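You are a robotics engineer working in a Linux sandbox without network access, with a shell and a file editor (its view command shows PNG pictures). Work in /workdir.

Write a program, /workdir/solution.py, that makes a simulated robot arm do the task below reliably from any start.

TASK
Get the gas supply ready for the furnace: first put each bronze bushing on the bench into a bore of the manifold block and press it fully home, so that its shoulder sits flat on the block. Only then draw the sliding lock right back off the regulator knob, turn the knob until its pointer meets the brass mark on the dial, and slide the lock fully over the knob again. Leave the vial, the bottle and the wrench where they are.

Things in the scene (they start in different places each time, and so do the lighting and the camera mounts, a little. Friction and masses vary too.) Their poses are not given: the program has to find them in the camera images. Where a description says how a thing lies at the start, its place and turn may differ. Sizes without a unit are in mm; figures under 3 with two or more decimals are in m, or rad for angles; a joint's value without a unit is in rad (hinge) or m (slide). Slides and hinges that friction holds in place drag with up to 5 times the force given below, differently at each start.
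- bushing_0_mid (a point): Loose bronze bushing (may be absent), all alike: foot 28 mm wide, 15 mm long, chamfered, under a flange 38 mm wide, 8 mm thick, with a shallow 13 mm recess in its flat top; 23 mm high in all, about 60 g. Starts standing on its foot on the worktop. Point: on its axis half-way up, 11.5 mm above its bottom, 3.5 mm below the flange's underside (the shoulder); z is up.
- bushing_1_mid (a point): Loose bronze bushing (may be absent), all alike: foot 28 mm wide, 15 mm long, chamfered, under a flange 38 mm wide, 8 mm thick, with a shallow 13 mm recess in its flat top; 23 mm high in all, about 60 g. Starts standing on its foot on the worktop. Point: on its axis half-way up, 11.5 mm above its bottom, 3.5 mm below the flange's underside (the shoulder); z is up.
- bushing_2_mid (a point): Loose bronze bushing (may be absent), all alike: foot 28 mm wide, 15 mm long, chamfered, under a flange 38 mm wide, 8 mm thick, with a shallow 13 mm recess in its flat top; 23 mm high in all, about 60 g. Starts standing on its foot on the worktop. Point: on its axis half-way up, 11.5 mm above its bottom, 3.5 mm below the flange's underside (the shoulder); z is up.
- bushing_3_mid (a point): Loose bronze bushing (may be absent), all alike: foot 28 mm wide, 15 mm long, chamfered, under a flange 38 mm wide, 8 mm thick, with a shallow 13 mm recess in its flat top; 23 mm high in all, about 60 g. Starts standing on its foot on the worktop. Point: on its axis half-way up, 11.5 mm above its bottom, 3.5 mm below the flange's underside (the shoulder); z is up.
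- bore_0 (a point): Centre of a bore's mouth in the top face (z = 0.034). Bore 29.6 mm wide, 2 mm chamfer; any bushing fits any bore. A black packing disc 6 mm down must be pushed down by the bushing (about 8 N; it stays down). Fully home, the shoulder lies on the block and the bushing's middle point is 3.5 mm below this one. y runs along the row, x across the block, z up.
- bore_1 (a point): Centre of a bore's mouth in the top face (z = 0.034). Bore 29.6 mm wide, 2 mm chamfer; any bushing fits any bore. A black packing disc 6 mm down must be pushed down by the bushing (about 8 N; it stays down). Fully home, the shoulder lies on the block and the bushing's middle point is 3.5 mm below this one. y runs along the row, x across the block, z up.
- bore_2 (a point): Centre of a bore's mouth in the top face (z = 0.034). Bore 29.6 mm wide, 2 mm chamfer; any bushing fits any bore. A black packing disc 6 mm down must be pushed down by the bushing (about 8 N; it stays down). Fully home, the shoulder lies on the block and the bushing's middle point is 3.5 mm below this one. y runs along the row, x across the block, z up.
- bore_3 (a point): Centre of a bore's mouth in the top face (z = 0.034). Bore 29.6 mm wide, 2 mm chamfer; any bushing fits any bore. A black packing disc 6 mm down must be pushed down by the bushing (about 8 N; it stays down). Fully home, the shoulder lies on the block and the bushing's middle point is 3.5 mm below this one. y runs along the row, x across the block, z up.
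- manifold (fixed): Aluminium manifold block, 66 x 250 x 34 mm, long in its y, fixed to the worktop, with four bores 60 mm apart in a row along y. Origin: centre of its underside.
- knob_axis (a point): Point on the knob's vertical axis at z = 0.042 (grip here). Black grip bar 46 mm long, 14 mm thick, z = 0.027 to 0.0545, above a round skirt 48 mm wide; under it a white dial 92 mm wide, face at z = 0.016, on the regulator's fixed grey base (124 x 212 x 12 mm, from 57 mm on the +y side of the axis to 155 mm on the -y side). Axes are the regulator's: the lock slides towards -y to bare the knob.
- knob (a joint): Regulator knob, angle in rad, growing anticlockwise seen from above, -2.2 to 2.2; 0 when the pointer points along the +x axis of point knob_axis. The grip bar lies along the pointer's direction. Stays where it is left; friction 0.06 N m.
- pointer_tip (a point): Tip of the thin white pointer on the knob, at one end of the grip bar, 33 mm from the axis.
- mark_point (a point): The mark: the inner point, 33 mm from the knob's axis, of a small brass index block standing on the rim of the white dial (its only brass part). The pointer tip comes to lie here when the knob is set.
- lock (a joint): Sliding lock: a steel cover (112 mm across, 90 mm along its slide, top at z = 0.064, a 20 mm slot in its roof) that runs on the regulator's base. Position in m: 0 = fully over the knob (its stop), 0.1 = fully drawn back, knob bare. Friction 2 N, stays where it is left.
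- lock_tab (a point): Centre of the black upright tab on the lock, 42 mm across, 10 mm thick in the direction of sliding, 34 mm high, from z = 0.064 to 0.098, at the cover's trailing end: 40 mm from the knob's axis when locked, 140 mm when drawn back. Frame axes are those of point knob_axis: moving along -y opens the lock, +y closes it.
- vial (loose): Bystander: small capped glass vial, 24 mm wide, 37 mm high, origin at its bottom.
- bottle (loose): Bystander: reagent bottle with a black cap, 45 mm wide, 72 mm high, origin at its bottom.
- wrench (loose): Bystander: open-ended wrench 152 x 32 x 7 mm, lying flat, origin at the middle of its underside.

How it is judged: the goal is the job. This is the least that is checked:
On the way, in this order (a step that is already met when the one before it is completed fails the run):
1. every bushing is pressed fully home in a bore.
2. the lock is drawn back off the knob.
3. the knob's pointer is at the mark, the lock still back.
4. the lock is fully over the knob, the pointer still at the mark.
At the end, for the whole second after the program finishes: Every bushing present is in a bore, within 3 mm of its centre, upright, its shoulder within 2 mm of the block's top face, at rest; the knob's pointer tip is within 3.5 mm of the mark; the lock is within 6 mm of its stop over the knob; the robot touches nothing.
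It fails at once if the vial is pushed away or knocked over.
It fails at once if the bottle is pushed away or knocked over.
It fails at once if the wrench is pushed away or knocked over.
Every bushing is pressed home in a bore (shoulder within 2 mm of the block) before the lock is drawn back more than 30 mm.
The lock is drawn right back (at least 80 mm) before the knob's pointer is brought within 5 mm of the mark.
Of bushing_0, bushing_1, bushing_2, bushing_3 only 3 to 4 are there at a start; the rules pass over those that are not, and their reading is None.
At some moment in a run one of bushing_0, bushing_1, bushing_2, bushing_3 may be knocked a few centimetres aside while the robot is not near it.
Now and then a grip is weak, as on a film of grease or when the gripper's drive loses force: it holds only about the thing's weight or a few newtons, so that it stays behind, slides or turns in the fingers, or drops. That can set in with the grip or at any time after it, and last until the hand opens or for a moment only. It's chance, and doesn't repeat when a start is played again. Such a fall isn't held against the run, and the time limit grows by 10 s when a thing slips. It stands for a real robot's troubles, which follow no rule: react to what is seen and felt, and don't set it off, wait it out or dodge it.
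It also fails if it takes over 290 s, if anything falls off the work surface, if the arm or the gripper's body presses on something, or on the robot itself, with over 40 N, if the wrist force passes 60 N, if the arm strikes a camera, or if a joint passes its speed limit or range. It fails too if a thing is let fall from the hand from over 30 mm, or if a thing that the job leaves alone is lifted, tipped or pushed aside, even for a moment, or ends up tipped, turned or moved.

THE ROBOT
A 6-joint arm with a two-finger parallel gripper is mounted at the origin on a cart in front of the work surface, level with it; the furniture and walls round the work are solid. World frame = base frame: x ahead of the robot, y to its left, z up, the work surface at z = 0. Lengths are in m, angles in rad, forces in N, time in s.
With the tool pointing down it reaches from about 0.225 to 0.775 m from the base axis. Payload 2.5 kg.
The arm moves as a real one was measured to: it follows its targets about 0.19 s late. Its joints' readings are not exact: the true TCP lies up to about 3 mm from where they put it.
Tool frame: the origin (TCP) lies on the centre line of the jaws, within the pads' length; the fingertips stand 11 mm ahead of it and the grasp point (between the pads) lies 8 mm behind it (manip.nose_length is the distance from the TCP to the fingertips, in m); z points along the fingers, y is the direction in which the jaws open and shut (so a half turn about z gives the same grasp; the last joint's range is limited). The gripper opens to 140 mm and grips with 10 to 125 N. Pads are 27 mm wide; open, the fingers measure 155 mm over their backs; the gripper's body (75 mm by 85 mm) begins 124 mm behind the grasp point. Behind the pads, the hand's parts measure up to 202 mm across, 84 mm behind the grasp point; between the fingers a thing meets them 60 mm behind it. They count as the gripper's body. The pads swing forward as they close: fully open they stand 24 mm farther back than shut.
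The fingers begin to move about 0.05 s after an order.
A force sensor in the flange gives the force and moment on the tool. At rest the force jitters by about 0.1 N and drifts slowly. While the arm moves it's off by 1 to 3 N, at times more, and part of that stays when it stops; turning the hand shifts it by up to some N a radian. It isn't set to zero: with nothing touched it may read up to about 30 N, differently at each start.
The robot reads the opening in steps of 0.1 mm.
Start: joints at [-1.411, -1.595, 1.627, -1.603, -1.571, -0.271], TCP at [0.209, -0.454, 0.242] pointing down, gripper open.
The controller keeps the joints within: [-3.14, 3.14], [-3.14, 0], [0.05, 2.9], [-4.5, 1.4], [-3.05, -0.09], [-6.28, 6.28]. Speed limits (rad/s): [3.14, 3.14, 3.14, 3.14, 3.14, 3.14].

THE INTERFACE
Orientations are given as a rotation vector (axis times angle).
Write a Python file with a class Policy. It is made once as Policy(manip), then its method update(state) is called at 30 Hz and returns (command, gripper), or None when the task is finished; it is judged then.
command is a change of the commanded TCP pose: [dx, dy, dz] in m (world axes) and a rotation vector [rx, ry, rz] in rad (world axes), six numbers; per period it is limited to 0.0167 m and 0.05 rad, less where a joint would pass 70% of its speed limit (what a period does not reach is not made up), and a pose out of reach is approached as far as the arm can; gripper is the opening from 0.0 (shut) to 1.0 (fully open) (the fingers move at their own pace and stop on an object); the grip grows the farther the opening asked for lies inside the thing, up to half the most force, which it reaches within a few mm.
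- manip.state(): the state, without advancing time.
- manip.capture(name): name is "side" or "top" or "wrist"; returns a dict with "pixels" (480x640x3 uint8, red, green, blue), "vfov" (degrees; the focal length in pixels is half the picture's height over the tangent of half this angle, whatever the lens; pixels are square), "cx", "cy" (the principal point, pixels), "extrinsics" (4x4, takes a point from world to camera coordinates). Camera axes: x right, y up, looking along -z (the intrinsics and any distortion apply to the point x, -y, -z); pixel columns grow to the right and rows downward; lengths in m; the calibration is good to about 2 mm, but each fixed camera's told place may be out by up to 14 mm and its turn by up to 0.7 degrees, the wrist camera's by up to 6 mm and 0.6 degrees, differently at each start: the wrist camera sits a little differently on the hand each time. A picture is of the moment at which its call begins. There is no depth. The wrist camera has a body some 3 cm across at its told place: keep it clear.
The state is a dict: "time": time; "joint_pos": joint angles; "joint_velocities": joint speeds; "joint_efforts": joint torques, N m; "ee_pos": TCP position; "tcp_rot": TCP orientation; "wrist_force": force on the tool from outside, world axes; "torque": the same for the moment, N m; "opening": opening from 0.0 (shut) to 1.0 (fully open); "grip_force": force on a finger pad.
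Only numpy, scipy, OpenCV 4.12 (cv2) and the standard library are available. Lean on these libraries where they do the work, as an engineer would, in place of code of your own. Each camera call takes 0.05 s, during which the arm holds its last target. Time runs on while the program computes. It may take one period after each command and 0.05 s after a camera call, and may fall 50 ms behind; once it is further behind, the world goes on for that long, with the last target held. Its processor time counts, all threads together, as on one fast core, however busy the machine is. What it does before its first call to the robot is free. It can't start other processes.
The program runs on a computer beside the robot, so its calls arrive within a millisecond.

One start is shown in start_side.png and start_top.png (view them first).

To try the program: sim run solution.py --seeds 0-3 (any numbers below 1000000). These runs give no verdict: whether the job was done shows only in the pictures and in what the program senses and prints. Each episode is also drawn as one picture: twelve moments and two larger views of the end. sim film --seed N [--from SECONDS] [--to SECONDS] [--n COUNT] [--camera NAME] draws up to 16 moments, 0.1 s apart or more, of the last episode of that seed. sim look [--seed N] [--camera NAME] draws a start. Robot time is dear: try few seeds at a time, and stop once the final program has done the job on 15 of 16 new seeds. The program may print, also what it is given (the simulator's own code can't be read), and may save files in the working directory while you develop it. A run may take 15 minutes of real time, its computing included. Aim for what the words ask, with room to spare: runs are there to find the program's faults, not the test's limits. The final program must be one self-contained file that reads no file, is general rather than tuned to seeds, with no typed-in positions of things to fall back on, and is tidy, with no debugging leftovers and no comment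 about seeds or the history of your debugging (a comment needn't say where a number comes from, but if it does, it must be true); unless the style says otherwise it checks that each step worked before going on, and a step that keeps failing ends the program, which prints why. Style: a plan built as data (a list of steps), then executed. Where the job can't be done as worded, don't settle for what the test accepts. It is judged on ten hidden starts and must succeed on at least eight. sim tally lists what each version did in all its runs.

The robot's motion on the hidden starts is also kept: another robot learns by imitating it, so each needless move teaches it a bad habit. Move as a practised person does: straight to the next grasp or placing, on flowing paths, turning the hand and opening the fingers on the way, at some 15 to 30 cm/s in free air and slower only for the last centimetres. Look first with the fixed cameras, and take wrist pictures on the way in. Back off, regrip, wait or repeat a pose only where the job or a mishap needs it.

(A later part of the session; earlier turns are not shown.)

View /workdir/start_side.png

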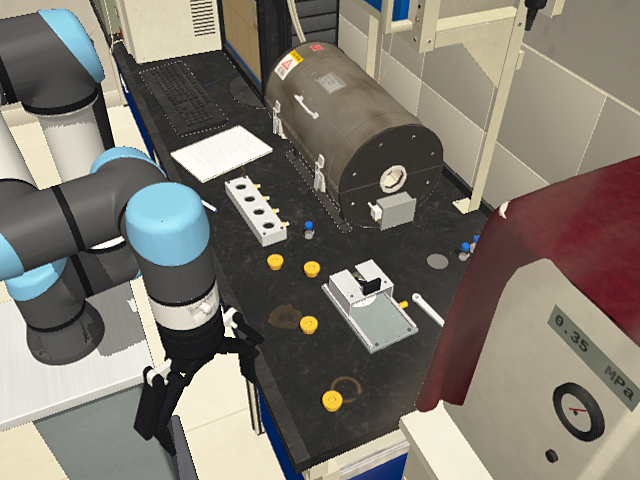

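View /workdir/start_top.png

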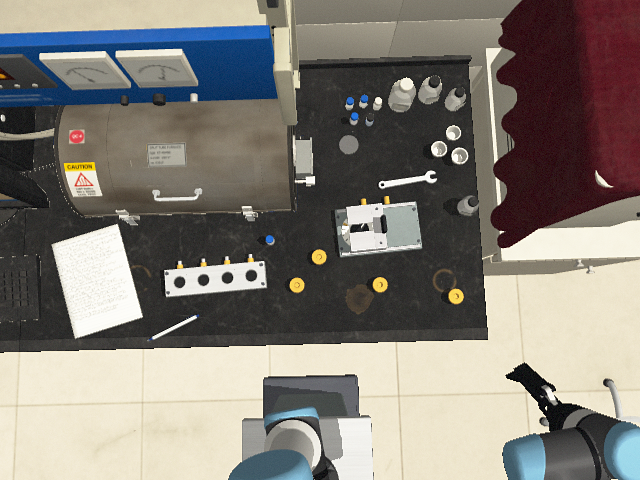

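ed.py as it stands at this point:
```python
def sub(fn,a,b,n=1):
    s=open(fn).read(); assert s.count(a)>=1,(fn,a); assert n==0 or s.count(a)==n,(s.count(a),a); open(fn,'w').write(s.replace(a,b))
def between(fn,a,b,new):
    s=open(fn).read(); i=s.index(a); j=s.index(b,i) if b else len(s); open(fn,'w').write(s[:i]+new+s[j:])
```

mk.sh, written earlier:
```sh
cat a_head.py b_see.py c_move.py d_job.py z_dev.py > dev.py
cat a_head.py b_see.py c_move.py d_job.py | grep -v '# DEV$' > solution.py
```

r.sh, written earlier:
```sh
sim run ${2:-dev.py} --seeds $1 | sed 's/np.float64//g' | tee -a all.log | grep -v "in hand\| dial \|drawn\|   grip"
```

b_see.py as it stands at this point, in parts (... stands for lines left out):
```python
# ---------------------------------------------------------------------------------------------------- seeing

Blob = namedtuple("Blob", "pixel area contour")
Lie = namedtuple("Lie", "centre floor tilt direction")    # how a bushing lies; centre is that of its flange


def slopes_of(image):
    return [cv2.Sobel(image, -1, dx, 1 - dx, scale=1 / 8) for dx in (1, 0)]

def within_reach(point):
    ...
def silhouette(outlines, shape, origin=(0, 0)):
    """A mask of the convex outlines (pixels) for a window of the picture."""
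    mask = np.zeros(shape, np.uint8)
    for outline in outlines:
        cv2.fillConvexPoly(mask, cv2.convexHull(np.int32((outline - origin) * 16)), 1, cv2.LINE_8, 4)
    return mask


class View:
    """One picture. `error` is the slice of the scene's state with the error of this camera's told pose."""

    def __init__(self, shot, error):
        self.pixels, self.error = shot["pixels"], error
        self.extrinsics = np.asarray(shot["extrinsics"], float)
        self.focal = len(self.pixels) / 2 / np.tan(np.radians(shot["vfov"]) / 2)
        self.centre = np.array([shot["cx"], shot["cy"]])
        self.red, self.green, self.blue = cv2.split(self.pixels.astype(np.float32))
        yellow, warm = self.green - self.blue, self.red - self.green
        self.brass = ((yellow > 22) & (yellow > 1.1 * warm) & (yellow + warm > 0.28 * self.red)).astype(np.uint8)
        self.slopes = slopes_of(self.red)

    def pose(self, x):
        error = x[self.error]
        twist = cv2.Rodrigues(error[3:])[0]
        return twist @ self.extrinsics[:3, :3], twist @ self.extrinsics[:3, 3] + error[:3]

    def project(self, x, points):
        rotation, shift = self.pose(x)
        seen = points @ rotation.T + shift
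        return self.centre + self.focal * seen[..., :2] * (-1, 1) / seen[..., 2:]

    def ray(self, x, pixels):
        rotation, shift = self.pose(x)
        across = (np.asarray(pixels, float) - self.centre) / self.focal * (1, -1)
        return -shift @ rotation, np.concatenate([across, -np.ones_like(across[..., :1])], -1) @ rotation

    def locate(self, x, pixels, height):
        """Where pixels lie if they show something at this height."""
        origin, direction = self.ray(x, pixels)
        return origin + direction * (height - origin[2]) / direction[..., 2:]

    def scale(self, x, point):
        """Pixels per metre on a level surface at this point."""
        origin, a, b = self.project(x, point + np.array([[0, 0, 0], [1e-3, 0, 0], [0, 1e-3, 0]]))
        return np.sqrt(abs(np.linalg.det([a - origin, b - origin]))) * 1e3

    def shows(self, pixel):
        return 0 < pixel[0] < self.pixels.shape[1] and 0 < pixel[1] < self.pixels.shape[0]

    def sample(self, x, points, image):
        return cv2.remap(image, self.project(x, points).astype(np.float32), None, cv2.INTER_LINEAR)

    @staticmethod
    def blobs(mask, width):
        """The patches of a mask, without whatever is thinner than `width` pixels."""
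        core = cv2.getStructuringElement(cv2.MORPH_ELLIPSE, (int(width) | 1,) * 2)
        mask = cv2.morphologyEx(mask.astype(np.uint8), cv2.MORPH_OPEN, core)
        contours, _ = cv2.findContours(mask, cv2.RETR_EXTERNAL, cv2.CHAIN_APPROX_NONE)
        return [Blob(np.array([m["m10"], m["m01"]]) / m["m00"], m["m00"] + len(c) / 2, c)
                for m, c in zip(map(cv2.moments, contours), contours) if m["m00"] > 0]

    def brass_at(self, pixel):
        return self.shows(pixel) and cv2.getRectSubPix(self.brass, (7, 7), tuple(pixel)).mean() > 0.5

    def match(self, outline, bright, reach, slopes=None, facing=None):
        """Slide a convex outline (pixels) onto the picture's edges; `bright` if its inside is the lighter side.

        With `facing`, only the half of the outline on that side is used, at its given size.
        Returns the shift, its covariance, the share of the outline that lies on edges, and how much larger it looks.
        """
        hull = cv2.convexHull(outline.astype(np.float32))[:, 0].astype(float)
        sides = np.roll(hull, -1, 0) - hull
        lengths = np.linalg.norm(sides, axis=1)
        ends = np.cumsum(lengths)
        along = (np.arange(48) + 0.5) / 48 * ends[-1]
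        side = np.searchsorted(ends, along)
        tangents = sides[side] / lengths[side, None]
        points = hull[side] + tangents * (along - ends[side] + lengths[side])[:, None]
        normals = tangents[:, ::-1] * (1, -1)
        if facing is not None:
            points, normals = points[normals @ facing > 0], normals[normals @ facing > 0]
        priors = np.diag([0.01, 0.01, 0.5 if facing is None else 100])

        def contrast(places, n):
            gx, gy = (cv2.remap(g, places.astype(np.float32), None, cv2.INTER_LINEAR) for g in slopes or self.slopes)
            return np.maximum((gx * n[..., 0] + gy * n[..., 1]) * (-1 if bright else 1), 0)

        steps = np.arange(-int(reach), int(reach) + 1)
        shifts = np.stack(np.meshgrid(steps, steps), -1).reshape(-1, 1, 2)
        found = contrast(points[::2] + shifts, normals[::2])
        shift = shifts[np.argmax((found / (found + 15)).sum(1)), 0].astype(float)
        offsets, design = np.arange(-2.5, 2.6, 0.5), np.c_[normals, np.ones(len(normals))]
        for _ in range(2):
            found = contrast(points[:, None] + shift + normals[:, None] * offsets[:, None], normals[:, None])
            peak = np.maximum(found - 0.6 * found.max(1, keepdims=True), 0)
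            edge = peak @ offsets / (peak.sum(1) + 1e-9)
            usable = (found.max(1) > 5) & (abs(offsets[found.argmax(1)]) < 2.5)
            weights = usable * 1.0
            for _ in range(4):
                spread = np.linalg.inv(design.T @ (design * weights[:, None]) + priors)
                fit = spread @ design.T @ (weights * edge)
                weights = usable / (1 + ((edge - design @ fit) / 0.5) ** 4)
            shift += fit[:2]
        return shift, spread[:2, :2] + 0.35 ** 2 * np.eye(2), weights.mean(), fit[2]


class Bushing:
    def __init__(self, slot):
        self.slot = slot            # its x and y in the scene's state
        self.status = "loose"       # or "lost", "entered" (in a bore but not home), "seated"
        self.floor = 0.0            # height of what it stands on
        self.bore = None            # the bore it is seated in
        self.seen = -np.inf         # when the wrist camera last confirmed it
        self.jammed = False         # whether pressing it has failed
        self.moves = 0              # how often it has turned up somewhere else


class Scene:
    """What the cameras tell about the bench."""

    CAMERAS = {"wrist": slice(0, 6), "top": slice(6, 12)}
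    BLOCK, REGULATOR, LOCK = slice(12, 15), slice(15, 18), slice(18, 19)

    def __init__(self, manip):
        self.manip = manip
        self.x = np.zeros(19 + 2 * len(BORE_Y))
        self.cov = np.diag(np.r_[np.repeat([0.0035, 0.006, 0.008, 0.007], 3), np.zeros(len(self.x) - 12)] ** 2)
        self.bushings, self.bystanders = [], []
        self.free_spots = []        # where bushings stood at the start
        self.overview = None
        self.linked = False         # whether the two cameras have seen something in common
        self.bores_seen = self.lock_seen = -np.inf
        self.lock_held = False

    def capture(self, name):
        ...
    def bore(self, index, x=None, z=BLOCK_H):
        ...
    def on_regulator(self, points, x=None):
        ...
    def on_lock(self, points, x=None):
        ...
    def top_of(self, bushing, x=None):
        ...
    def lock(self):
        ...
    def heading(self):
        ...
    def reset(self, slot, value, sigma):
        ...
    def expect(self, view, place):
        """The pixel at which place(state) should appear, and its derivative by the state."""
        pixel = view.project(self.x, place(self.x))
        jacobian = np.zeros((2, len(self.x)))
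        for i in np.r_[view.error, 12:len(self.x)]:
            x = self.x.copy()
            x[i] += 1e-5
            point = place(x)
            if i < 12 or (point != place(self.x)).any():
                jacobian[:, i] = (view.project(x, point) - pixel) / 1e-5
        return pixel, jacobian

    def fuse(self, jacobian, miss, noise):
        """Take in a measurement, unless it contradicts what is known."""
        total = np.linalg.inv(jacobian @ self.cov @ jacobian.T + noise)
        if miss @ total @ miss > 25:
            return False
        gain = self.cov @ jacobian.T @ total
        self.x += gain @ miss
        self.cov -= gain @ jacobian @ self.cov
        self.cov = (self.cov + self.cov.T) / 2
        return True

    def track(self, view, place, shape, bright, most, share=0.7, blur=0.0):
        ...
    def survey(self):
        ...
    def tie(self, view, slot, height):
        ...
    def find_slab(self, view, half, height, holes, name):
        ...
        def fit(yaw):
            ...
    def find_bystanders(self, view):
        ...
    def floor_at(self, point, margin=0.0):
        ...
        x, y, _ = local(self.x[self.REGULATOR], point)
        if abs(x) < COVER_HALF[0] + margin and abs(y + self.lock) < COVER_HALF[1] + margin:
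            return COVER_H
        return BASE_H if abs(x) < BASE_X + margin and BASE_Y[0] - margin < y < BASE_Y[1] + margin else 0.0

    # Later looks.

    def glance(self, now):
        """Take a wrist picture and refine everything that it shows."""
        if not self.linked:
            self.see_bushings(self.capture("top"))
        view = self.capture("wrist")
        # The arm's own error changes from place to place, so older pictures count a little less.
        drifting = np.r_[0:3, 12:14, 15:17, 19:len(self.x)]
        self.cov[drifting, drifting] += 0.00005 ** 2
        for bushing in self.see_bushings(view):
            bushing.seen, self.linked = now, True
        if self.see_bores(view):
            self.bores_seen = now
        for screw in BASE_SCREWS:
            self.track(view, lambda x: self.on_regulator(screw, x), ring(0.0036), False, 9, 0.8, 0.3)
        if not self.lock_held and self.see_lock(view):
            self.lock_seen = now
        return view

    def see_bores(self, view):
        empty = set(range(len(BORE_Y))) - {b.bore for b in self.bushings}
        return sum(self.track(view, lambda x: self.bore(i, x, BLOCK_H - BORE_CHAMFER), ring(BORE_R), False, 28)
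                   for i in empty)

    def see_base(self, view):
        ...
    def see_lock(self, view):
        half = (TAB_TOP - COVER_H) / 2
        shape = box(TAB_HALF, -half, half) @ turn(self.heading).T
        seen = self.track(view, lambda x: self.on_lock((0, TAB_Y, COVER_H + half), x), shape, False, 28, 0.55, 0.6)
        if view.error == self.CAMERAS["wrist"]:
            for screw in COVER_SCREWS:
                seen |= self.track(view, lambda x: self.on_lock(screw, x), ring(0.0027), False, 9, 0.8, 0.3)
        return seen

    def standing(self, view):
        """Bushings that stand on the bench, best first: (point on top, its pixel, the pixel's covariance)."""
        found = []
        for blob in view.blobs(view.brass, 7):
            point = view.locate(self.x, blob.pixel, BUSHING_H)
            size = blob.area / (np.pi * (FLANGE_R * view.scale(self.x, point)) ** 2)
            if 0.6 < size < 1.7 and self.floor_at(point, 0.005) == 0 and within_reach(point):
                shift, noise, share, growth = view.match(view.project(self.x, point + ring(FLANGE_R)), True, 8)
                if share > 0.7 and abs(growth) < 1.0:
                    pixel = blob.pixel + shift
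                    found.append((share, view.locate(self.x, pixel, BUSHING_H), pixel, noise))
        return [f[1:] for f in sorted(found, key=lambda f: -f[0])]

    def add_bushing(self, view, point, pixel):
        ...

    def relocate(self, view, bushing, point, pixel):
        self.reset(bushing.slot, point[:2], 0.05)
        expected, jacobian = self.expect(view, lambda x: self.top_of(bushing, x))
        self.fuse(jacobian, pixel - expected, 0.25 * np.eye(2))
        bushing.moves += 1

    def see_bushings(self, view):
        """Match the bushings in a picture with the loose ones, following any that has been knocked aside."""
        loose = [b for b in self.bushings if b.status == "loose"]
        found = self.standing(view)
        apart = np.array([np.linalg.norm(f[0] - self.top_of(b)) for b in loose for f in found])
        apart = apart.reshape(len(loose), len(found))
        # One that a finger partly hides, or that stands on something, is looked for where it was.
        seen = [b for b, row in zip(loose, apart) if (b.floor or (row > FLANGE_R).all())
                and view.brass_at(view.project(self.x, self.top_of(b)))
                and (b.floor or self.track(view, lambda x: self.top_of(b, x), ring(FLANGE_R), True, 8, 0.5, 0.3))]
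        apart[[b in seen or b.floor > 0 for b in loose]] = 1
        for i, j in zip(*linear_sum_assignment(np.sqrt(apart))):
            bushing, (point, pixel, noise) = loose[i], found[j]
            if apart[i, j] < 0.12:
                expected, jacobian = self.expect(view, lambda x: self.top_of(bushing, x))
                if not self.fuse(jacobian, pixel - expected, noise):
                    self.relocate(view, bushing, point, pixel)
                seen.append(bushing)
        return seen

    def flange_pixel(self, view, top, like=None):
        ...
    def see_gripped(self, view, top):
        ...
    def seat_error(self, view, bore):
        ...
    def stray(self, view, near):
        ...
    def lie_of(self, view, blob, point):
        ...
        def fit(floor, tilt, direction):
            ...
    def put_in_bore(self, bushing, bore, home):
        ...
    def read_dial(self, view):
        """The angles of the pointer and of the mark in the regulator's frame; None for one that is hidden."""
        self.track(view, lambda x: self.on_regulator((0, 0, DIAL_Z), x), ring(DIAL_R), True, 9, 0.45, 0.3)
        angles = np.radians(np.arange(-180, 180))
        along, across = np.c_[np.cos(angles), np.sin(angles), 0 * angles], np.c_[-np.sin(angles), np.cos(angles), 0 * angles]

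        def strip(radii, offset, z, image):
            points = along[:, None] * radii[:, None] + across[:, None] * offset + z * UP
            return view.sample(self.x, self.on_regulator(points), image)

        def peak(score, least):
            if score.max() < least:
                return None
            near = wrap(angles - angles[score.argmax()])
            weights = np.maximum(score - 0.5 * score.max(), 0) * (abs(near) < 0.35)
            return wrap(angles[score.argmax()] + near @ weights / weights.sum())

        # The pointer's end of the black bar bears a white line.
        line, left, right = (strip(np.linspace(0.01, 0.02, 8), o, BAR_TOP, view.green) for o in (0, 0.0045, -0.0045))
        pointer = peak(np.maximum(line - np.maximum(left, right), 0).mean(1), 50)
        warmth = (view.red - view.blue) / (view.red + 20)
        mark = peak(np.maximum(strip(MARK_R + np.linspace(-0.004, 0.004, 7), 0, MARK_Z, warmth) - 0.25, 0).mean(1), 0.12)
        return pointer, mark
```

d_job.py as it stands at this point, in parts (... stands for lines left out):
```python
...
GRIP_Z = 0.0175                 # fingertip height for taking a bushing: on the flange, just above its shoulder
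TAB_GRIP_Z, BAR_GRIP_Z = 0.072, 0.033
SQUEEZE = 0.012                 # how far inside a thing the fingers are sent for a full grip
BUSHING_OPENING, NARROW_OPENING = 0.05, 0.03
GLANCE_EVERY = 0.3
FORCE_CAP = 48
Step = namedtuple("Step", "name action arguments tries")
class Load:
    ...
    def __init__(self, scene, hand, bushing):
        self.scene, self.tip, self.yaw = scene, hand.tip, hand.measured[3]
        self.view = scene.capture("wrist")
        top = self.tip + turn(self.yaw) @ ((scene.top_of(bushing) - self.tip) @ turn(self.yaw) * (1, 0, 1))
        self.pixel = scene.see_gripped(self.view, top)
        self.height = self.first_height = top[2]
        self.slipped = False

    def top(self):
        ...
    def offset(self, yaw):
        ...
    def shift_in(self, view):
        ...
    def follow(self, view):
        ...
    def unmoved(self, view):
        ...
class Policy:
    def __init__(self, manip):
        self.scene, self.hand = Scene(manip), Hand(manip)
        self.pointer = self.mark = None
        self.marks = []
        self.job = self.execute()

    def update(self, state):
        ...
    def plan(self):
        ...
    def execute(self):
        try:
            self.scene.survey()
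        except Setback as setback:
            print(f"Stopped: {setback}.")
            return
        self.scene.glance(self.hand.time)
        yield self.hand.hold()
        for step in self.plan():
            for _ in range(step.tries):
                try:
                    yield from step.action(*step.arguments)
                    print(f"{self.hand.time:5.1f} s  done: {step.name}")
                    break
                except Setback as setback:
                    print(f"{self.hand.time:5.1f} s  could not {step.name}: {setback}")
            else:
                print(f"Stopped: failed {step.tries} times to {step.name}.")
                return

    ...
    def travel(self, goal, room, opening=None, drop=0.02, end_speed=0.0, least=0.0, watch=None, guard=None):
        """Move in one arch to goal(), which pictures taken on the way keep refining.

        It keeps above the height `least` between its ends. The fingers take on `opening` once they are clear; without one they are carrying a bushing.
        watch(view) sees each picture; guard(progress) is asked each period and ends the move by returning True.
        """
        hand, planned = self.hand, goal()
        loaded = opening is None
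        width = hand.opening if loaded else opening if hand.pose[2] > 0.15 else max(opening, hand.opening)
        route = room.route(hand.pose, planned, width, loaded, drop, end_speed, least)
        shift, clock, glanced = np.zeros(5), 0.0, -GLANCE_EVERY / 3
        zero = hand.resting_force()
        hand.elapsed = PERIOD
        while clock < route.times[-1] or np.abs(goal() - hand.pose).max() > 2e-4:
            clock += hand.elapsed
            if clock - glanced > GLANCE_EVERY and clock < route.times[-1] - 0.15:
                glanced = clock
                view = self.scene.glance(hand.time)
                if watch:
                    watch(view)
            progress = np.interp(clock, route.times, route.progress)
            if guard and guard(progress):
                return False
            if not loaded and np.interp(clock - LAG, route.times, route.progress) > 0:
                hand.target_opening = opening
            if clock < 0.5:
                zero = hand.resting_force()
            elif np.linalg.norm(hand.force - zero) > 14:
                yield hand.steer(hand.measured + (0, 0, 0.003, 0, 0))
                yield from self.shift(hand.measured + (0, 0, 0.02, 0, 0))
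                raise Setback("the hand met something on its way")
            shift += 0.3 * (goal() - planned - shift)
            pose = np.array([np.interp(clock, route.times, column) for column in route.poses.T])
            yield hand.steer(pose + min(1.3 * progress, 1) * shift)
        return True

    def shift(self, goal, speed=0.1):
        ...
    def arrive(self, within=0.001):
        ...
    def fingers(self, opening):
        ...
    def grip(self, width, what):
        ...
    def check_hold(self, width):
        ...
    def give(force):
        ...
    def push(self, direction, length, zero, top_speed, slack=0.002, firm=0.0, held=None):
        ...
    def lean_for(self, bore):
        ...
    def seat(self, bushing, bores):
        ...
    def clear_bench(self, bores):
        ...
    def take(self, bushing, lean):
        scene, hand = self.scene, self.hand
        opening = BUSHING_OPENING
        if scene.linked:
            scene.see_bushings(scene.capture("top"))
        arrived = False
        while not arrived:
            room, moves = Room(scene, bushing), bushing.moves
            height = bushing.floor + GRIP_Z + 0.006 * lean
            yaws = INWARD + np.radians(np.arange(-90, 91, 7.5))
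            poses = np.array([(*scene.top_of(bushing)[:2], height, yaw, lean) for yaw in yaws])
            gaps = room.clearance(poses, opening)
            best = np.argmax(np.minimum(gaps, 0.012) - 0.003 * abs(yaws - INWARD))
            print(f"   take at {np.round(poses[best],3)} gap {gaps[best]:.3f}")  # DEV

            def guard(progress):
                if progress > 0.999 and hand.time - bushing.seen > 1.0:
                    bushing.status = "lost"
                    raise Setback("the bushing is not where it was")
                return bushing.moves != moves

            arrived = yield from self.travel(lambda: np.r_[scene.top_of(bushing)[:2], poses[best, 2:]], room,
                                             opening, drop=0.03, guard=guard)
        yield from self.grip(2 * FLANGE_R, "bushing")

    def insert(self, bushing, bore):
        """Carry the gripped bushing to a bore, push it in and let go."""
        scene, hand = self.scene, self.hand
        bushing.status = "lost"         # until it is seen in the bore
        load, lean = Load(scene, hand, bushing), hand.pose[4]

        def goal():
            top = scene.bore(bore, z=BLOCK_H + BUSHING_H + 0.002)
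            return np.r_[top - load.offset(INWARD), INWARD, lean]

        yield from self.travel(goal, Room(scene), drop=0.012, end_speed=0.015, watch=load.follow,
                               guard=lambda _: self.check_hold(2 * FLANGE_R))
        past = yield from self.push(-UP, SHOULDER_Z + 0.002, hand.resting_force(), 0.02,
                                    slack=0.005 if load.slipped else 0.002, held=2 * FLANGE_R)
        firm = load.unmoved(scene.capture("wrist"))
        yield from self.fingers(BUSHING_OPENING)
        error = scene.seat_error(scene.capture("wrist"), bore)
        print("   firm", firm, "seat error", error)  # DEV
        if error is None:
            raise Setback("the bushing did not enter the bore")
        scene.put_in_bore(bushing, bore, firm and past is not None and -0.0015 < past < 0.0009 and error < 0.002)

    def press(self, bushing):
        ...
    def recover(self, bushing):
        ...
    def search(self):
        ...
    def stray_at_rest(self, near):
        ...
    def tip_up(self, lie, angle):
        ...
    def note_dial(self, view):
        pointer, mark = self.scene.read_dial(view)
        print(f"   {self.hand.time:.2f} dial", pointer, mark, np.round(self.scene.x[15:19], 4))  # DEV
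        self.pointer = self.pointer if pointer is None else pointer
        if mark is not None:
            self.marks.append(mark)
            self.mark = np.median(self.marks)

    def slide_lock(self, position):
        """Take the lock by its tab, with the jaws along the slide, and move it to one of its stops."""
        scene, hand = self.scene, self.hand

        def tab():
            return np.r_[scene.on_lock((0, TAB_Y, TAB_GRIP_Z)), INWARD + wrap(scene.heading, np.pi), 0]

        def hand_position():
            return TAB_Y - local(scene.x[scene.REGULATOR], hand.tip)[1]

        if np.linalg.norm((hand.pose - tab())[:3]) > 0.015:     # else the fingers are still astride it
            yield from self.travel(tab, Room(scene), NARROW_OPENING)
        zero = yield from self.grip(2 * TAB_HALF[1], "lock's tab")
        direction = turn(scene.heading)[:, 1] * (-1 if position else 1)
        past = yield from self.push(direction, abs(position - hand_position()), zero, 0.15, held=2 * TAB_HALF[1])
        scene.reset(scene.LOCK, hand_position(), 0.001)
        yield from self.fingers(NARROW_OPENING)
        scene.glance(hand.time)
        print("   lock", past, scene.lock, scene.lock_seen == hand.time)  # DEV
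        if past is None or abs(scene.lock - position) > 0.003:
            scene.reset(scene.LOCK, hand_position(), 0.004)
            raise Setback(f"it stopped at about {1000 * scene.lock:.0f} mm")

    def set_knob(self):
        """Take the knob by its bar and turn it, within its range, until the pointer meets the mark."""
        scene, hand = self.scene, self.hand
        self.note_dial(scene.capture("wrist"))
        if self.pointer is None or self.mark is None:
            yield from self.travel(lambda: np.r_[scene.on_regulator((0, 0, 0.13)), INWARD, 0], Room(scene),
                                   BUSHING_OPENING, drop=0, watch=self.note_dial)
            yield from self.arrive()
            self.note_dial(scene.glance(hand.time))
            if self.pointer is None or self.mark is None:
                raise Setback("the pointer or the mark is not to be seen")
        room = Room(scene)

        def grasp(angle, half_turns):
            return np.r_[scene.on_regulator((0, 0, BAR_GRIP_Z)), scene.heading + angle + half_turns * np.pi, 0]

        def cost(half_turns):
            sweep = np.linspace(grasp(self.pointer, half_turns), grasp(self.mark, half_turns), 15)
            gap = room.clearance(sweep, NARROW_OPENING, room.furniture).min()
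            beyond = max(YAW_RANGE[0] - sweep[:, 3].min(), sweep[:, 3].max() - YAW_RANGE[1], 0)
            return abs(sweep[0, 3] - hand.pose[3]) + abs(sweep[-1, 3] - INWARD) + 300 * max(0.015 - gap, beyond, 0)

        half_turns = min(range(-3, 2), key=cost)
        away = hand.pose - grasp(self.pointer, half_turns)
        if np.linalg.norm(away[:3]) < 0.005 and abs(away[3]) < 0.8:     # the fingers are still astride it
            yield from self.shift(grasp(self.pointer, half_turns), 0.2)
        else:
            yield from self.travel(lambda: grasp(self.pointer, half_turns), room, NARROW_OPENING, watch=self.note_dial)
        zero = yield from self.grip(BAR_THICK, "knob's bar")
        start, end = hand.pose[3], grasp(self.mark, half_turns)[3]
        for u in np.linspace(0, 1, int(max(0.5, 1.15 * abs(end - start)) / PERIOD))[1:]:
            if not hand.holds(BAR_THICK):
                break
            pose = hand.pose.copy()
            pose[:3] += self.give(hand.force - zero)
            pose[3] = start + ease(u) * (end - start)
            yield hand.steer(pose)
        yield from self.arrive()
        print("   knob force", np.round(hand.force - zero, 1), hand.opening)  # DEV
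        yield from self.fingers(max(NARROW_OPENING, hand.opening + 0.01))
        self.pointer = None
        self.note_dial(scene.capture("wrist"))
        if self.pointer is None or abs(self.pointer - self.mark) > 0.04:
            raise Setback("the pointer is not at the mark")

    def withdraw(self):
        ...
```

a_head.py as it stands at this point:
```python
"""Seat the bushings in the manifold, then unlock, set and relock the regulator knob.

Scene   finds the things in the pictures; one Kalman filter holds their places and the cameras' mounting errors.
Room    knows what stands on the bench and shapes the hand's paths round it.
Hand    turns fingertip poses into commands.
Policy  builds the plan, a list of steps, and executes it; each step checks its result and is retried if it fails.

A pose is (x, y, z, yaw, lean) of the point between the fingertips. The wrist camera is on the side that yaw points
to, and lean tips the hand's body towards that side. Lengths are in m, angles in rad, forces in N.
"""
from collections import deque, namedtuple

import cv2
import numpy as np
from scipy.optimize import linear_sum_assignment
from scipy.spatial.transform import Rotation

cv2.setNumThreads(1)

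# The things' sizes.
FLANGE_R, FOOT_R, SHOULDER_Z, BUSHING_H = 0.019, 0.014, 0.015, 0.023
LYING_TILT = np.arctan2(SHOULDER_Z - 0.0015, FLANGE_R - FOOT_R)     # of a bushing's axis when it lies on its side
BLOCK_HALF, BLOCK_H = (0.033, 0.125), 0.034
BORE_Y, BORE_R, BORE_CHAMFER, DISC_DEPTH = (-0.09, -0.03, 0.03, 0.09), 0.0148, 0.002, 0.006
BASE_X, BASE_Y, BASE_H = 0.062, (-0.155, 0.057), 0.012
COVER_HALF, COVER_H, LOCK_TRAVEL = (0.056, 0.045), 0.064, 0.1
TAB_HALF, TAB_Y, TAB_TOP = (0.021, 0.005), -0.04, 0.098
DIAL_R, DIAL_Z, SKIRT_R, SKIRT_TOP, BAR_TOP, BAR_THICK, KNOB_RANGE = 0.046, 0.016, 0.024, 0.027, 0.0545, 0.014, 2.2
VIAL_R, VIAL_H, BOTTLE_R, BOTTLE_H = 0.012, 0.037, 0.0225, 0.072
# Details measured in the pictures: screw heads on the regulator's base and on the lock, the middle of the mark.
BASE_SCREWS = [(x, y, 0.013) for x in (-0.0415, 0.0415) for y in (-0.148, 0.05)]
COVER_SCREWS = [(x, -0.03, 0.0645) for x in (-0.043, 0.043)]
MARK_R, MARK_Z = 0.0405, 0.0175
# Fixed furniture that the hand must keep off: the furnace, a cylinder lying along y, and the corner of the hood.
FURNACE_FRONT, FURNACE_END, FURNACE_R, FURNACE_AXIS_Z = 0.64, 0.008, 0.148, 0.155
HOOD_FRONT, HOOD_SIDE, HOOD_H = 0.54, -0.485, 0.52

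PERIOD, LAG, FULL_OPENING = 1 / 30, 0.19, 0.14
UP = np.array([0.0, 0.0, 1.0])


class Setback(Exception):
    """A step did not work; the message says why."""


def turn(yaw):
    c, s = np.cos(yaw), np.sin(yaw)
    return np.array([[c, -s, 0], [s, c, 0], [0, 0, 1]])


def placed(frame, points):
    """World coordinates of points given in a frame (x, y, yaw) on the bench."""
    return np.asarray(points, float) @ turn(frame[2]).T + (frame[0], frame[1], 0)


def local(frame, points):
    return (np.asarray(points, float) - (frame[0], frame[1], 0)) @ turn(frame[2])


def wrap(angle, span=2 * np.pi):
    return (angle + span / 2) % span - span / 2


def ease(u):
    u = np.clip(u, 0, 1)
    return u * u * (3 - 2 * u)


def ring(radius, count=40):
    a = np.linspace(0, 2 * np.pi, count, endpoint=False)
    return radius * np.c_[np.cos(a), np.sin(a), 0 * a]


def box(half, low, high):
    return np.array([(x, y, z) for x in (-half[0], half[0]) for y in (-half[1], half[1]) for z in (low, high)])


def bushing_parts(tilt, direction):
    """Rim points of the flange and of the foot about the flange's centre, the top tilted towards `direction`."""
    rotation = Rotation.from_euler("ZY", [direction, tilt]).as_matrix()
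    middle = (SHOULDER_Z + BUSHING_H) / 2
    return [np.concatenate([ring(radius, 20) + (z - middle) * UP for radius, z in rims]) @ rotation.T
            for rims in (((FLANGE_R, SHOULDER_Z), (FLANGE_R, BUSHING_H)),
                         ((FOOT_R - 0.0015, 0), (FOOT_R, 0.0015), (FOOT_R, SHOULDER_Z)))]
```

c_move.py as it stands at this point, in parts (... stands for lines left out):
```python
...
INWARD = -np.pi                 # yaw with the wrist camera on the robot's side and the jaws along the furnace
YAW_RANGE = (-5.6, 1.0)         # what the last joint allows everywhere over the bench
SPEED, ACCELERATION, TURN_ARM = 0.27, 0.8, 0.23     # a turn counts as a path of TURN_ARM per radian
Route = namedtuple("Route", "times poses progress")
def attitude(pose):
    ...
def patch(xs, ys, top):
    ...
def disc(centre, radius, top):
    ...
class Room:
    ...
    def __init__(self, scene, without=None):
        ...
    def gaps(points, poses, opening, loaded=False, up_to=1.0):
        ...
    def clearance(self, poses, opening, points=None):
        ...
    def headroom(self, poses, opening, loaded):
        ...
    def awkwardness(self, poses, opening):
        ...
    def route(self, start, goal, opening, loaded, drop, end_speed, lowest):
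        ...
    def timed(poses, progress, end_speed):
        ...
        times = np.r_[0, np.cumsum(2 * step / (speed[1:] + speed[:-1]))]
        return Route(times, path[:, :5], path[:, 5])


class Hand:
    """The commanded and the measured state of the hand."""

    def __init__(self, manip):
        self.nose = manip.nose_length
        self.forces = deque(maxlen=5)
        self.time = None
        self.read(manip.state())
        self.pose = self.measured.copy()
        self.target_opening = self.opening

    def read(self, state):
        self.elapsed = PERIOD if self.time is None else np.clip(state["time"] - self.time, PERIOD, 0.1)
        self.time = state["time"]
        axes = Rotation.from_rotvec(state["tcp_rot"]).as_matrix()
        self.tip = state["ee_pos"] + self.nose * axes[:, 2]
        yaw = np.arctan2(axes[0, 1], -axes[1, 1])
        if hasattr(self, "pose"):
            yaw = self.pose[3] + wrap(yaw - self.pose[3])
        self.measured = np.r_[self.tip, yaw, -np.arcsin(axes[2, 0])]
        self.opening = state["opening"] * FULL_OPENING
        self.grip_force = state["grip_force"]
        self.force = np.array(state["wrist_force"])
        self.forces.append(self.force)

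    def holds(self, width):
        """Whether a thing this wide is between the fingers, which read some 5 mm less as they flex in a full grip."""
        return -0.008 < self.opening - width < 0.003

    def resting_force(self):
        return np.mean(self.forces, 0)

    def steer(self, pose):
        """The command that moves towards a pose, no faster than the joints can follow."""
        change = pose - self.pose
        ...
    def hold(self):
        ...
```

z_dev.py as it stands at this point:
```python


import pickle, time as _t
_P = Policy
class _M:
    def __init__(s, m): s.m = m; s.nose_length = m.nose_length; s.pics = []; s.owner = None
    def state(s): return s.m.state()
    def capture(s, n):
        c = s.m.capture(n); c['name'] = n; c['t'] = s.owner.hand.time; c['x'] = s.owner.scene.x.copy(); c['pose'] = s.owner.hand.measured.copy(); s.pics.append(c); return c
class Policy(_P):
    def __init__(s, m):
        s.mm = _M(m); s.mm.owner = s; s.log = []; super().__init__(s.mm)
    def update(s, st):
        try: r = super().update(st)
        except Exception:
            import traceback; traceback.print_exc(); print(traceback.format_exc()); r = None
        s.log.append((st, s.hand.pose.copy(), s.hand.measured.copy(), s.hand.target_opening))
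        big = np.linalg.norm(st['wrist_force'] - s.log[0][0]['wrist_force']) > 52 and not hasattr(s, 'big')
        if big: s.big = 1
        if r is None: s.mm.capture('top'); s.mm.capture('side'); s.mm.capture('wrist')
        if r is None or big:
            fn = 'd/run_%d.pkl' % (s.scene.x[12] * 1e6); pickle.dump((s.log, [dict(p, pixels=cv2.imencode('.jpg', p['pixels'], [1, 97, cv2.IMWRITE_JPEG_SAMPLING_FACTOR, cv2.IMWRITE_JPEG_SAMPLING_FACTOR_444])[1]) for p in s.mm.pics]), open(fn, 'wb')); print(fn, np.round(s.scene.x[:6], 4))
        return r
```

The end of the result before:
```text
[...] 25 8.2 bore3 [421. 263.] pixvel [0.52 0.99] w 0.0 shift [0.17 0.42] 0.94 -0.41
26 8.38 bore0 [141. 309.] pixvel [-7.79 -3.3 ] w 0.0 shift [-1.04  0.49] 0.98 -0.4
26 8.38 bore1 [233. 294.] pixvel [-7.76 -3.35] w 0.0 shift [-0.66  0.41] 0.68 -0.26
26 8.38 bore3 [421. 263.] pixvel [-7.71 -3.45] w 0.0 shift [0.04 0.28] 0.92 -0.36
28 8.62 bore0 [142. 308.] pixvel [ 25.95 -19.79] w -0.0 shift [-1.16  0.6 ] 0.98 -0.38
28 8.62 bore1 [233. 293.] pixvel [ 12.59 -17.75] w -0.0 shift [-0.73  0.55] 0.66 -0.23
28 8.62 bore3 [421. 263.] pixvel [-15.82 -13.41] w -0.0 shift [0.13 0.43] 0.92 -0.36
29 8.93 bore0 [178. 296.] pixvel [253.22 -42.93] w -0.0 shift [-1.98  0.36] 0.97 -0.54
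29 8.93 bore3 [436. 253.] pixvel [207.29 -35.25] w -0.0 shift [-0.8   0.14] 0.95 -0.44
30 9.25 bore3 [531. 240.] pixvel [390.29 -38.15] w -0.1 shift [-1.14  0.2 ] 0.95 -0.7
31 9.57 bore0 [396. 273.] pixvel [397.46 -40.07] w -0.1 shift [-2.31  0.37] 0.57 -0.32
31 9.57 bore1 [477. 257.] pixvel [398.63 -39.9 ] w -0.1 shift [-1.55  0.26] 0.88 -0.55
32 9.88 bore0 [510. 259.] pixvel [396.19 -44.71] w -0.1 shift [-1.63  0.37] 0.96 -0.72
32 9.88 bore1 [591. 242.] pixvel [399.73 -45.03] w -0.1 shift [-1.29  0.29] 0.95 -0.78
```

```bash
cd /workdir; python3 - <<'E'
from ed import *
between('b_see.py',"class View:","        self.extrinsics =",'''class View:
    """One picture. Its geometry depends on the scene's state x, which holds the camera's errors.

    A wrist picture also trails its told pose by part of the exposure, so it is given the hand's `motion`.
    """

    def __init__(self, shot, error, motion):
        self.pixels, self.error, self.motion = shot["pixels"], error, motion
''')
sub('b_see.py',"""        return twist @ self.extrinsics[:3, :3], twist @ self.extrinsics[:3, 3] + error[:3]
""","""        rotation, (velocity, spin) = twist @ self.extrinsics[:3, :3], self.motion * x[DELAY]
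        return rotation @ cv2.Rodrigues(spin)[0], rotation @ velocity + twist @ self.extrinsics[:3, 3] + error[:3]
""")
sub('b_see.py',"Blob = namedtuple",'''# The scene's state: the cameras' errors of place and turn, the wrist picture's delay, the things' places.
WRIST, TOP, DELAY = slice(0, 6), slice(6, 12), 12
BLOCK, REGULATOR, LOCK = slice(13, 16), slice(16, 19), slice(19, 20)

Blob = namedtuple''')
between('b_see.py','    CAMERAS = {"wrist"',"        self.bushings, self.by",'''    def __init__(self, manip, hand):
        self.manip, self.hand = manip, hand
        self.x = np.zeros(LOCK.stop + 2 * len(BORE_Y))
        self.cov = np.zeros((len(self.x),) * 2)
        self.reset(WRIST, 0, np.repeat([0.0035, 0.006], 3))
        self.reset(TOP, 0, np.repeat([0.008, 0.007], 3))
        self.x[DELAY], self.cov[DELAY, DELAY] = 0.005, 0.005 ** 2
''')
between('b_see.py',"        self.bores_seen = self.lock_seen","    # Places",'''        self.top_time = hand.time   # of the last picture from above

    def capture(self, name):
        if name == "top":
            self.top_time = self.hand.time
            return View(self.manip.capture(name), TOP, np.zeros((2, 3)))
        return View(self.manip.capture(name), WRIST, self.hand.motion)

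''')
s=open('b_see.py').read()
for k in ('BLOCK','REGULATOR','LOCK'): s=s.replace('self.'+k,k)
s=s.replace('self.CAMERAS["wrist"]','WRIST'); open('b_see.py','w').write(s)
for f in ('c_move.py','d_job.py'):
    s=open(f).read()
    for k in ('BLOCK','REGULATOR','LOCK'): s=s.replace('scene.'+k,k)
    s=s.replace('glance(hand.time)','glance()').replace('glance(self.hand.time)','glance()').replace(', scene.lock_seen == hand.time','').replace('x[15:19]','x[16:20]'); open(f,'w').write(s)
between('b_see.py',"        pixel = view.project(self.x, place(self.x))\n        jac","    def fuse",'''        here = place(self.x)
        pixel = view.project(self.x, here)
        jacobian = np.zeros((2, len(self.x)))
        for i in np.r_[view.error, DELAY:len(self.x)]:
            x = self.x.copy()
            x[i] += 1e-5
            point = here if i <= DELAY else place(x)
            if i <= DELAY or (point != here).any():
                jacobian[:, i] = (view.project(x, point) - pixel) / 1e-5
        return pixel, jacobian

''')
sub('b_see.py',"""        total = np.linalg.inv(jacobian @ self.cov @ jacobian.T + noise)
""","""        smear = (0.001 + 0.15 * abs(self.x[DELAY])) * jacobian[:, DELAY]     # a moving camera blurs along its motion
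        total = np.linalg.inv(jacobian @ self.cov @ jacobian.T + noise + np.outer(smear, smear))
""")
between('b_see.py',"    def glance(","    def see_bores",'''    def glance(self, loaded=False):
        """Take a wrist picture and refine everything that it shows; `loaded` if a bushing is in the hand."""
        view = self.capture("wrist")
        if not self.linked and self.hand.time > self.top_time + 0.5:    # so that a knock is not taken for a camera's error
            self.see_bushings(self.capture("top"))
        # The arm's own error changes from place to place, so older pictures count a little less.
        drifting = np.r_[0:3, BLOCK.start:BLOCK.stop - 1, REGULATOR.start:REGULATOR.stop - 1, LOCK.stop:len(self.x)]
        self.cov[drifting, drifting] += 0.00007 ** 2
        for bushing in self.see_bushings(view, loaded):
            bushing.seen, self.linked = self.hand.time, True
        self.see_bores(view)
        for screw in BASE_SCREWS:
            self.track(view, lambda x: self.on_regulator(screw, x), ring(0.0036), False, 9, 0.8, 0.3)
        self.see_lock(view)
        return view

''')
sub('b_see.py',"""        empty = set(range(len(BORE_Y))) - {b.bore for b in self.bushings}
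        return sum(self.track(view, lambda x: self.bore(i, x, BLOCK_H - BORE_CHAMFER), ring(BORE_R), False, 28)
                   for i in empty)
""","""        for i in set(range(len(BORE_Y))) - {b.bore for b in self.bushings}:
            self.track(view, lambda x: self.bore(i, x, BLOCK_H - BORE_CHAMFER), ring(BORE_R), False, 28, 0.6)
""")
sub('b_see.py',"        seen = self.track(view, lambda x: self.on_lock((0","        self.track(view, lambda x: self.on_lock((0")
sub('b_see.py',"seen |= self.track","self.track")
sub('b_see.py',"0.8, 0.3)\n        return seen\n","0.8, 0.3)\n")
sub('b_see.py',"""        self.reset(bushing.slot, point[:2], 0.05)
""","""        bushing.moves += np.linalg.norm(point[:2] - self.x[bushing.slot]) > 0.006
        self.reset(bushing.slot, point[:2], 0.05)
""")
sub('b_see.py',"0.25 * np.eye(2))\n        bushing.moves += 1\n","0.25 * np.eye(2))\n")
sub('b_see.py',"def see_bushings(self, view):","def see_bushings(self, view, loaded=False):")
sub('b_see.py',"""        found = self.standing(view)
        apart""","""        found = self.standing(view)
        if loaded:
            fingertips = view.project(self.x, self.hand.tip)
            found = [f for f in found if np.linalg.norm(f[1] - fingertips) > 60]
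            loose = [b for b in loose if np.linalg.norm(view.project(self.x, self.top_of(b)) - fingertips) > 60]
        apart""")
sub('b_see.py',"if share > 0.7 and abs(growth) < 1.0:","if share > 0.62 and -0.9 < growth < 1.2:")
between('b_see.py','        """The angles of the pointer',None,'''        """The pointer's and the mark's angles in the regulator's frame (None if hidden), and the mark's doubt."""
        self.track(view, lambda x: self.on_regulator((0, 0, DIAL_Z), x), ring(DIAL_R), True, 9, 0.45, 0.3)
        angles = np.radians(np.arange(-180, 180))
        along = np.c_[np.cos(angles), np.sin(angles), 0 * angles]
        across = np.cross(UP, along)

        def strip(radii, offset, z, image):
            points = along[:, None] * radii[:, None] + across[:, None] * offset + z * UP
            return view.sample(self.x, self.on_regulator(points), image)

        def peak(score, least):
            if score.max() < least:
                return None
            near = wrap(angles - angles[score.argmax()])
            weights = np.maximum(score - 0.4 * score.max(), 0) * (abs(near) < 0.35)
            return wrap(angles[score.argmax()] + near @ weights / weights.sum())

        # The pointer's end of the black bar bears a white line.
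        line, left, right = (strip(np.linspace(0.01, 0.02, 8), o, BAR_TOP, view.green) for o in (0, 0.0045, -0.0045))
        pointer = peak(np.maximum(line - np.maximum(left, right), 0).mean(1), 35)
        mark = peak(strip(MARK_R + np.linspace(-0.003, 0.003, 7), 0, MARK_Z, np.float32(view.brass)).mean(1), 0.6)
        if mark is None:
            return pointer, None, np.inf
        # Seen from the side, the block's wall makes its middle less certain.
        camera = local(self.x[REGULATOR], view.ray(self.x, view.centre)[0]) @ turn(mark)
        return pointer, mark, np.hypot(0.008, 0.06 * camera[1] / camera[2])


''')
sub('a_head.py',"0.0405, 0.0175","0.0405, 0.0185")
between('d_job.py',"        pointer, mark = self.scene.read_dial","    def slide_lock",'''        pointer, mark, doubt = self.scene.read_dial(view)
        print(f"   {self.hand.time:.2f} dial", pointer, mark, round(doubt, 3), np.round(self.scene.x[16:20], 4))  # DEV
        if pointer is not None:
            self.pointer = pointer
        if mark is not None and abs(mark) < KNOB_RANGE + 0.1:
            self.marks.append((mark, doubt ** -2))
            marks, weights = np.transpose(self.marks)
            self.mark = np.average(marks, weights=weights * (abs(marks - np.median(marks)) < 0.15) + 1e-6)

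''')
sub('d_job.py',"self.mark) > 0.04:","self.mark) > 0.05:")
sub('d_job.py',"        self.scene, self.hand = Scene(manip), Hand(manip)\n","        self.hand = Hand(manip)\n        self.scene = Scene(manip, self.hand)\n")
between('c_move.py',"    def __init__(self, manip):\n        self.nose","    def holds",'''    def __init__(self, manip):
        state = manip.state()
        self.nose = manip.nose_length
        self.forces = deque(maxlen=5)
        self.time, self.tip, self.rotation = state["time"], None, None
        self.motion = np.zeros((2, 3))      # velocity (of the point at the origin) and spin of the hand as a body
        self.pose = np.array([0, 0, 0, np.mean(YAW_RANGE), 0])
        self.read(state)
        self.pose, self.target_opening = self.measured.copy(), self.opening

    def read(self, state):
        rotation, elapsed = Rotation.from_rotvec(state["tcp_rot"]), state["time"] - self.time
        axes = rotation.as_matrix()
        tip = state["ee_pos"] + self.nose * axes[:, 2]
        if elapsed > 0.01:
            spin = (rotation * self.rotation.inv()).as_rotvec() / elapsed
            self.motion = np.array([(tip - self.tip) / elapsed - np.cross(spin, tip), spin])
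        self.time, self.tip, self.rotation = state["time"], tip, rotation
        self.elapsed = np.clip(elapsed, PERIOD, 0.1)
        yaw = self.pose[3] + wrap(np.arctan2(axes[0, 1], -axes[1, 1]) - self.pose[3])
        self.measured = np.r_[tip, yaw, -np.arcsin(axes[2, 0])]
        self.opening = state["opening"] * FULL_OPENING
        self.grip_force = state["grip_force"]  # DEV
        self.force = np.array(state["wrist_force"])
        self.forces.append(self.force)

''')
sub('d_job.py',"        shift, clock, glanced = np.zeros(5), 0.0, -GLANCE_EVERY / 3\n","        # The pictures are timed back from the end, where the hand is slow and near and they count most.\n        glances = list(np.arange(route.times[-1] - 0.06, 0.1, -GLANCE_EVERY))\n        shift, clock = np.zeros(5), 0.0\n")
sub('d_job.py',"""            if clock - glanced > GLANCE_EVERY and clock < route.times[-1] - 0.15:
                glanced = clock
                view = self.scene.glance()""","""            if glances and clock > glances[-1]:
                glances.pop()
                view = self.scene.glance(loaded)""")
sub('d_job.py',"shift += 0.3 *","shift += 0.4 *")
sub('d_job.py',"> 2e-4:","> 3e-4:")
sub('d_job.py','self.view = scene.capture("wrist")','self.view = scene.glance(loaded=True)')
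sub('d_job.py','error = scene.seat_error(scene.capture("wrist"), bore)','error = scene.seat_error(scene.glance(), bore)')
sub('d_job.py',"""                if progress > 0.999 and hand.time - bushing.seen > 1.0:
                    bushing.status = "lost"
                    raise Setback("the bushing is not where it was")
""","""                if progress > 0.999 and hand.pose[2] < height + 0.025 and hand.time - bushing.seen > 0.8:
                    scene.glance()
                    if bushing.seen < hand.time:
                        bushing.status = "lost"
                        raise Setback("the bushing is not where it was")
""")
sub('d_job.py',"        if scene.linked:\n","        if hand.time > scene.top_time + 1:\n")
sub('z_dev.py',"s.scene.x[12] * 1e6","s.scene.x[13] * 1e6")
sub('z_dev.py',"np.round(s.scene.x[:6], 4))","np.round(s.scene.x[:6], 4), 'delay', round(s.scene.x[12], 4))")
E
sh mk.sh; for s in 8 30; do sh r.sh $s > o$s.txt & done; wait; cat o8.txt o30.txt; tail -150 all.log | grep "dial"
```

```text
seed 8: ran (40.32 s, 0.13 s of it while the program computed)
  peaks (forces smoothed over 0.04 s; joint_speed as a share of its limit): {'wrist_N': 22.47, 'joint_speed': 0.47}
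  printed:
       take at [ 0.364 -0.251  0.018 -3.142  0.   ] gap 0.051
       push: left 0.82 drag 7.3 against 17.5 side [-6.6 -3.1  0. ] open 32.8
       firm True seat error 0.0003508527904970757
      8.2 s  done: seat bushing 1
       take at [ 0.6   -0.376  0.018 -3.272  0.   ] gap 0.014
       push: left -0.49 drag 7.4 against 18.7 side [-6.1 -3.2  0. ] open 33.0
       firm True seat error 0.0005478464340749282
     17.2 s  done: seat bushing 2
       take at [ 0.469  0.019  0.018 -3.142  0.   ] gap 0.051
       push: left 0.54 drag 7.3 against 17.7 side [-6.  -1.1  0. ] open 32.8
       firm True seat error 0.00014388278751566695
     22.8 s  done: seat bushing 3
     22.8 s  done: make sure that no bushing is left
       push: left -1.46 drag 9.6 against 20.4 side [-2.4  0.9  8.5] open 7.6
       lock 0.001462932302769504 0.10062161900843827
     28.6 s  done: draw the lock back
       knob force [-6.2  0.7  2.3] 0.01133
     33.5 s  done: turn the knob to the mark
       push: left -0.69 drag 9.2 against 19.3 side [-1.3  0.4  0.8] open 7.6
       lock 0.0006939613466964908 0.0003179229807945892
     38.0 s  done: slide the lock over the knob
     38.7 s  done: withdraw
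    d/run_567396.pkl [-0.0031 -0.0025  0.0015 -0.0011 -0.0029 -0.0035] delay 0.0038
1 run
seed 30: ran (49.4 s, 0.23 s of it while the program computed)
  peaks (forces smoothed over 0.04 s; joint_speed as a share of its limit): {'wrist_N': 27.97, 'joint_speed': 0.46}
  printed:
       take at [ 0.441 -0.375  0.018 -3.142  0.   ] gap 0.040
       push: left 0.26 drag 9.1 against 19.3 side [-6.8  3.3  0. ] open 32.9
       firm True seat error 0.0006758170154701985
      8.7 s  done: seat bushing 1
       take at [ 0.405 -0.28   0.018 -3.142  0.   ] gap 0.116
       push: left 0.54 drag 7.5 against 19.3 side [-8.2 -1.   0. ] open 32.8
       firm True seat error 0.0003233648942951826
     16.9 s  done: seat bushing 2
       take at [ 0.554 -0.13   0.018 -3.142  0.   ] gap 0.035
       push: left -3.09 drag 0.7 against 11.8 side [-4.2  1.   0. ] open 32.9
       firm True seat error 0.0009479143042065237
       push: left 1.97 drag 0.8 against 26.0 side [-9.2 -0.7  0. ] open 16.1
       pressed -0.0019711422083066935 0.0005815941340243394
     27.0 s  done: seat bushing 3
       take at [ 0.437  0.008  0.018 -3.142  0.   ] gap 0.101
       push: left 0.59 drag 7.1 against 18.9 side [-7.3 -0.7  0. ] open 32.8
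       firm True seat error 0.00045779127176788346
     32.3 s  done: seat bushing 4
     32.3 s  done: make sure that no bushing is left
       push: left -1.87 drag 7.2 against 17.3 side [-1.8  0.4  6.1] open 7.6
       lock 0.001866809917967338 0.10126415548076748
     37.7 s  done: draw the lock back
       knob force [-1.4 -0.2  3.2] 0.01133
     42.2 s  done: turn the knob to the mark
       push: left -0.35 drag 7.4 against 18.3 side [-2.5  0.5  2.6] open 7.6
       lock 0.0003456380584644595 0.0003696018977107943
     47.0 s  done: slide the lock over the knob
     47.7 s  done: withdraw
    d/run_578819.pkl [ 0.0003 -0.0043 -0.002   0.0073  0.0076  0.0044] delay 0.0091
1 run
       28.63 dial -1.2403618106838539 0.22476863781993517 0.027 [ 0.5373 -0.2102 -0.344   0.1006]
       29.03 dial -1.2437481169251081 0.22616394746372492 0.025 [ 0.5373 -0.2103 -0.3441  0.1005]
       29.35 dial -1.2512118369368206 0.22282330623201219 0.021 [ 0.5373 -0.2103 -0.3441  0.1005]
       29.63 dial -1.2577385937063634 0.21516307735081597 0.014 [ 0.5372 -0.2102 -0.3441  0.1004]
       29.95 dial -1.2670085660925754 0.20705530763788893 0.008 [ 0.5371 -0.2102 -0.344   0.1004]
       30.23 dial -1.2758216538661231 0.20561663604415692 0.01 [ 0.5371 -0.2103 -0.344   0.1005]
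       30.55 dial -1.274614048036843 0.19731459131972873 0.015 [ 0.5371 -0.2103 -0.344   0.1005]
       30.83 dial -1.2744863260438803 0.19617703541532627 0.018 [ 0.5371 -0.2103 -0.3441  0.1005]
       33.45 dial 0.17670505170454165 0.1977758744248681 0.008 [ 0.5372 -0.2104 -0.3441  0.1005]
       37.72 dial -0.8072114366234677 0.6784135034425405 0.016 [ 0.6873 -0.0842 -0.1963  0.101 ]
       38.08 dial -0.8053104442194297 0.6820284596861472 0.015 [ 0.6874 -0.0843 -0.1972  0.1009]
       38.40 dial -0.8157938872596615 0.6823788672107547 0.013 [ 0.6874 -0.0844 -0.1978  0.1008]
       38.68 dial -0.8146869542441864 0.6759978506331956 0.009 [ 0.6874 -0.0844 -0.1982  0.1008]
       39.00 dial -0.8202714445311265 0.6698147321088608 0.01 [ 0.6871 -0.0844 -0.1984  0.1007]
       39.28 dial -0.7989186416148701 0.6673009859406078 0.015 [ 0.6868 -0.0845 -0.1984  0.1007]
       39.60 dial -0.7864974926217845 0.6621254896816446 0.019 [ 0.6867 -0.0847 -0.1985  0.1006]
       42.25 dial 0.6564385037424874 0.6686312502272926 0.008 [ 0.6871 -0.0849 -0.1987  0.1004]
```

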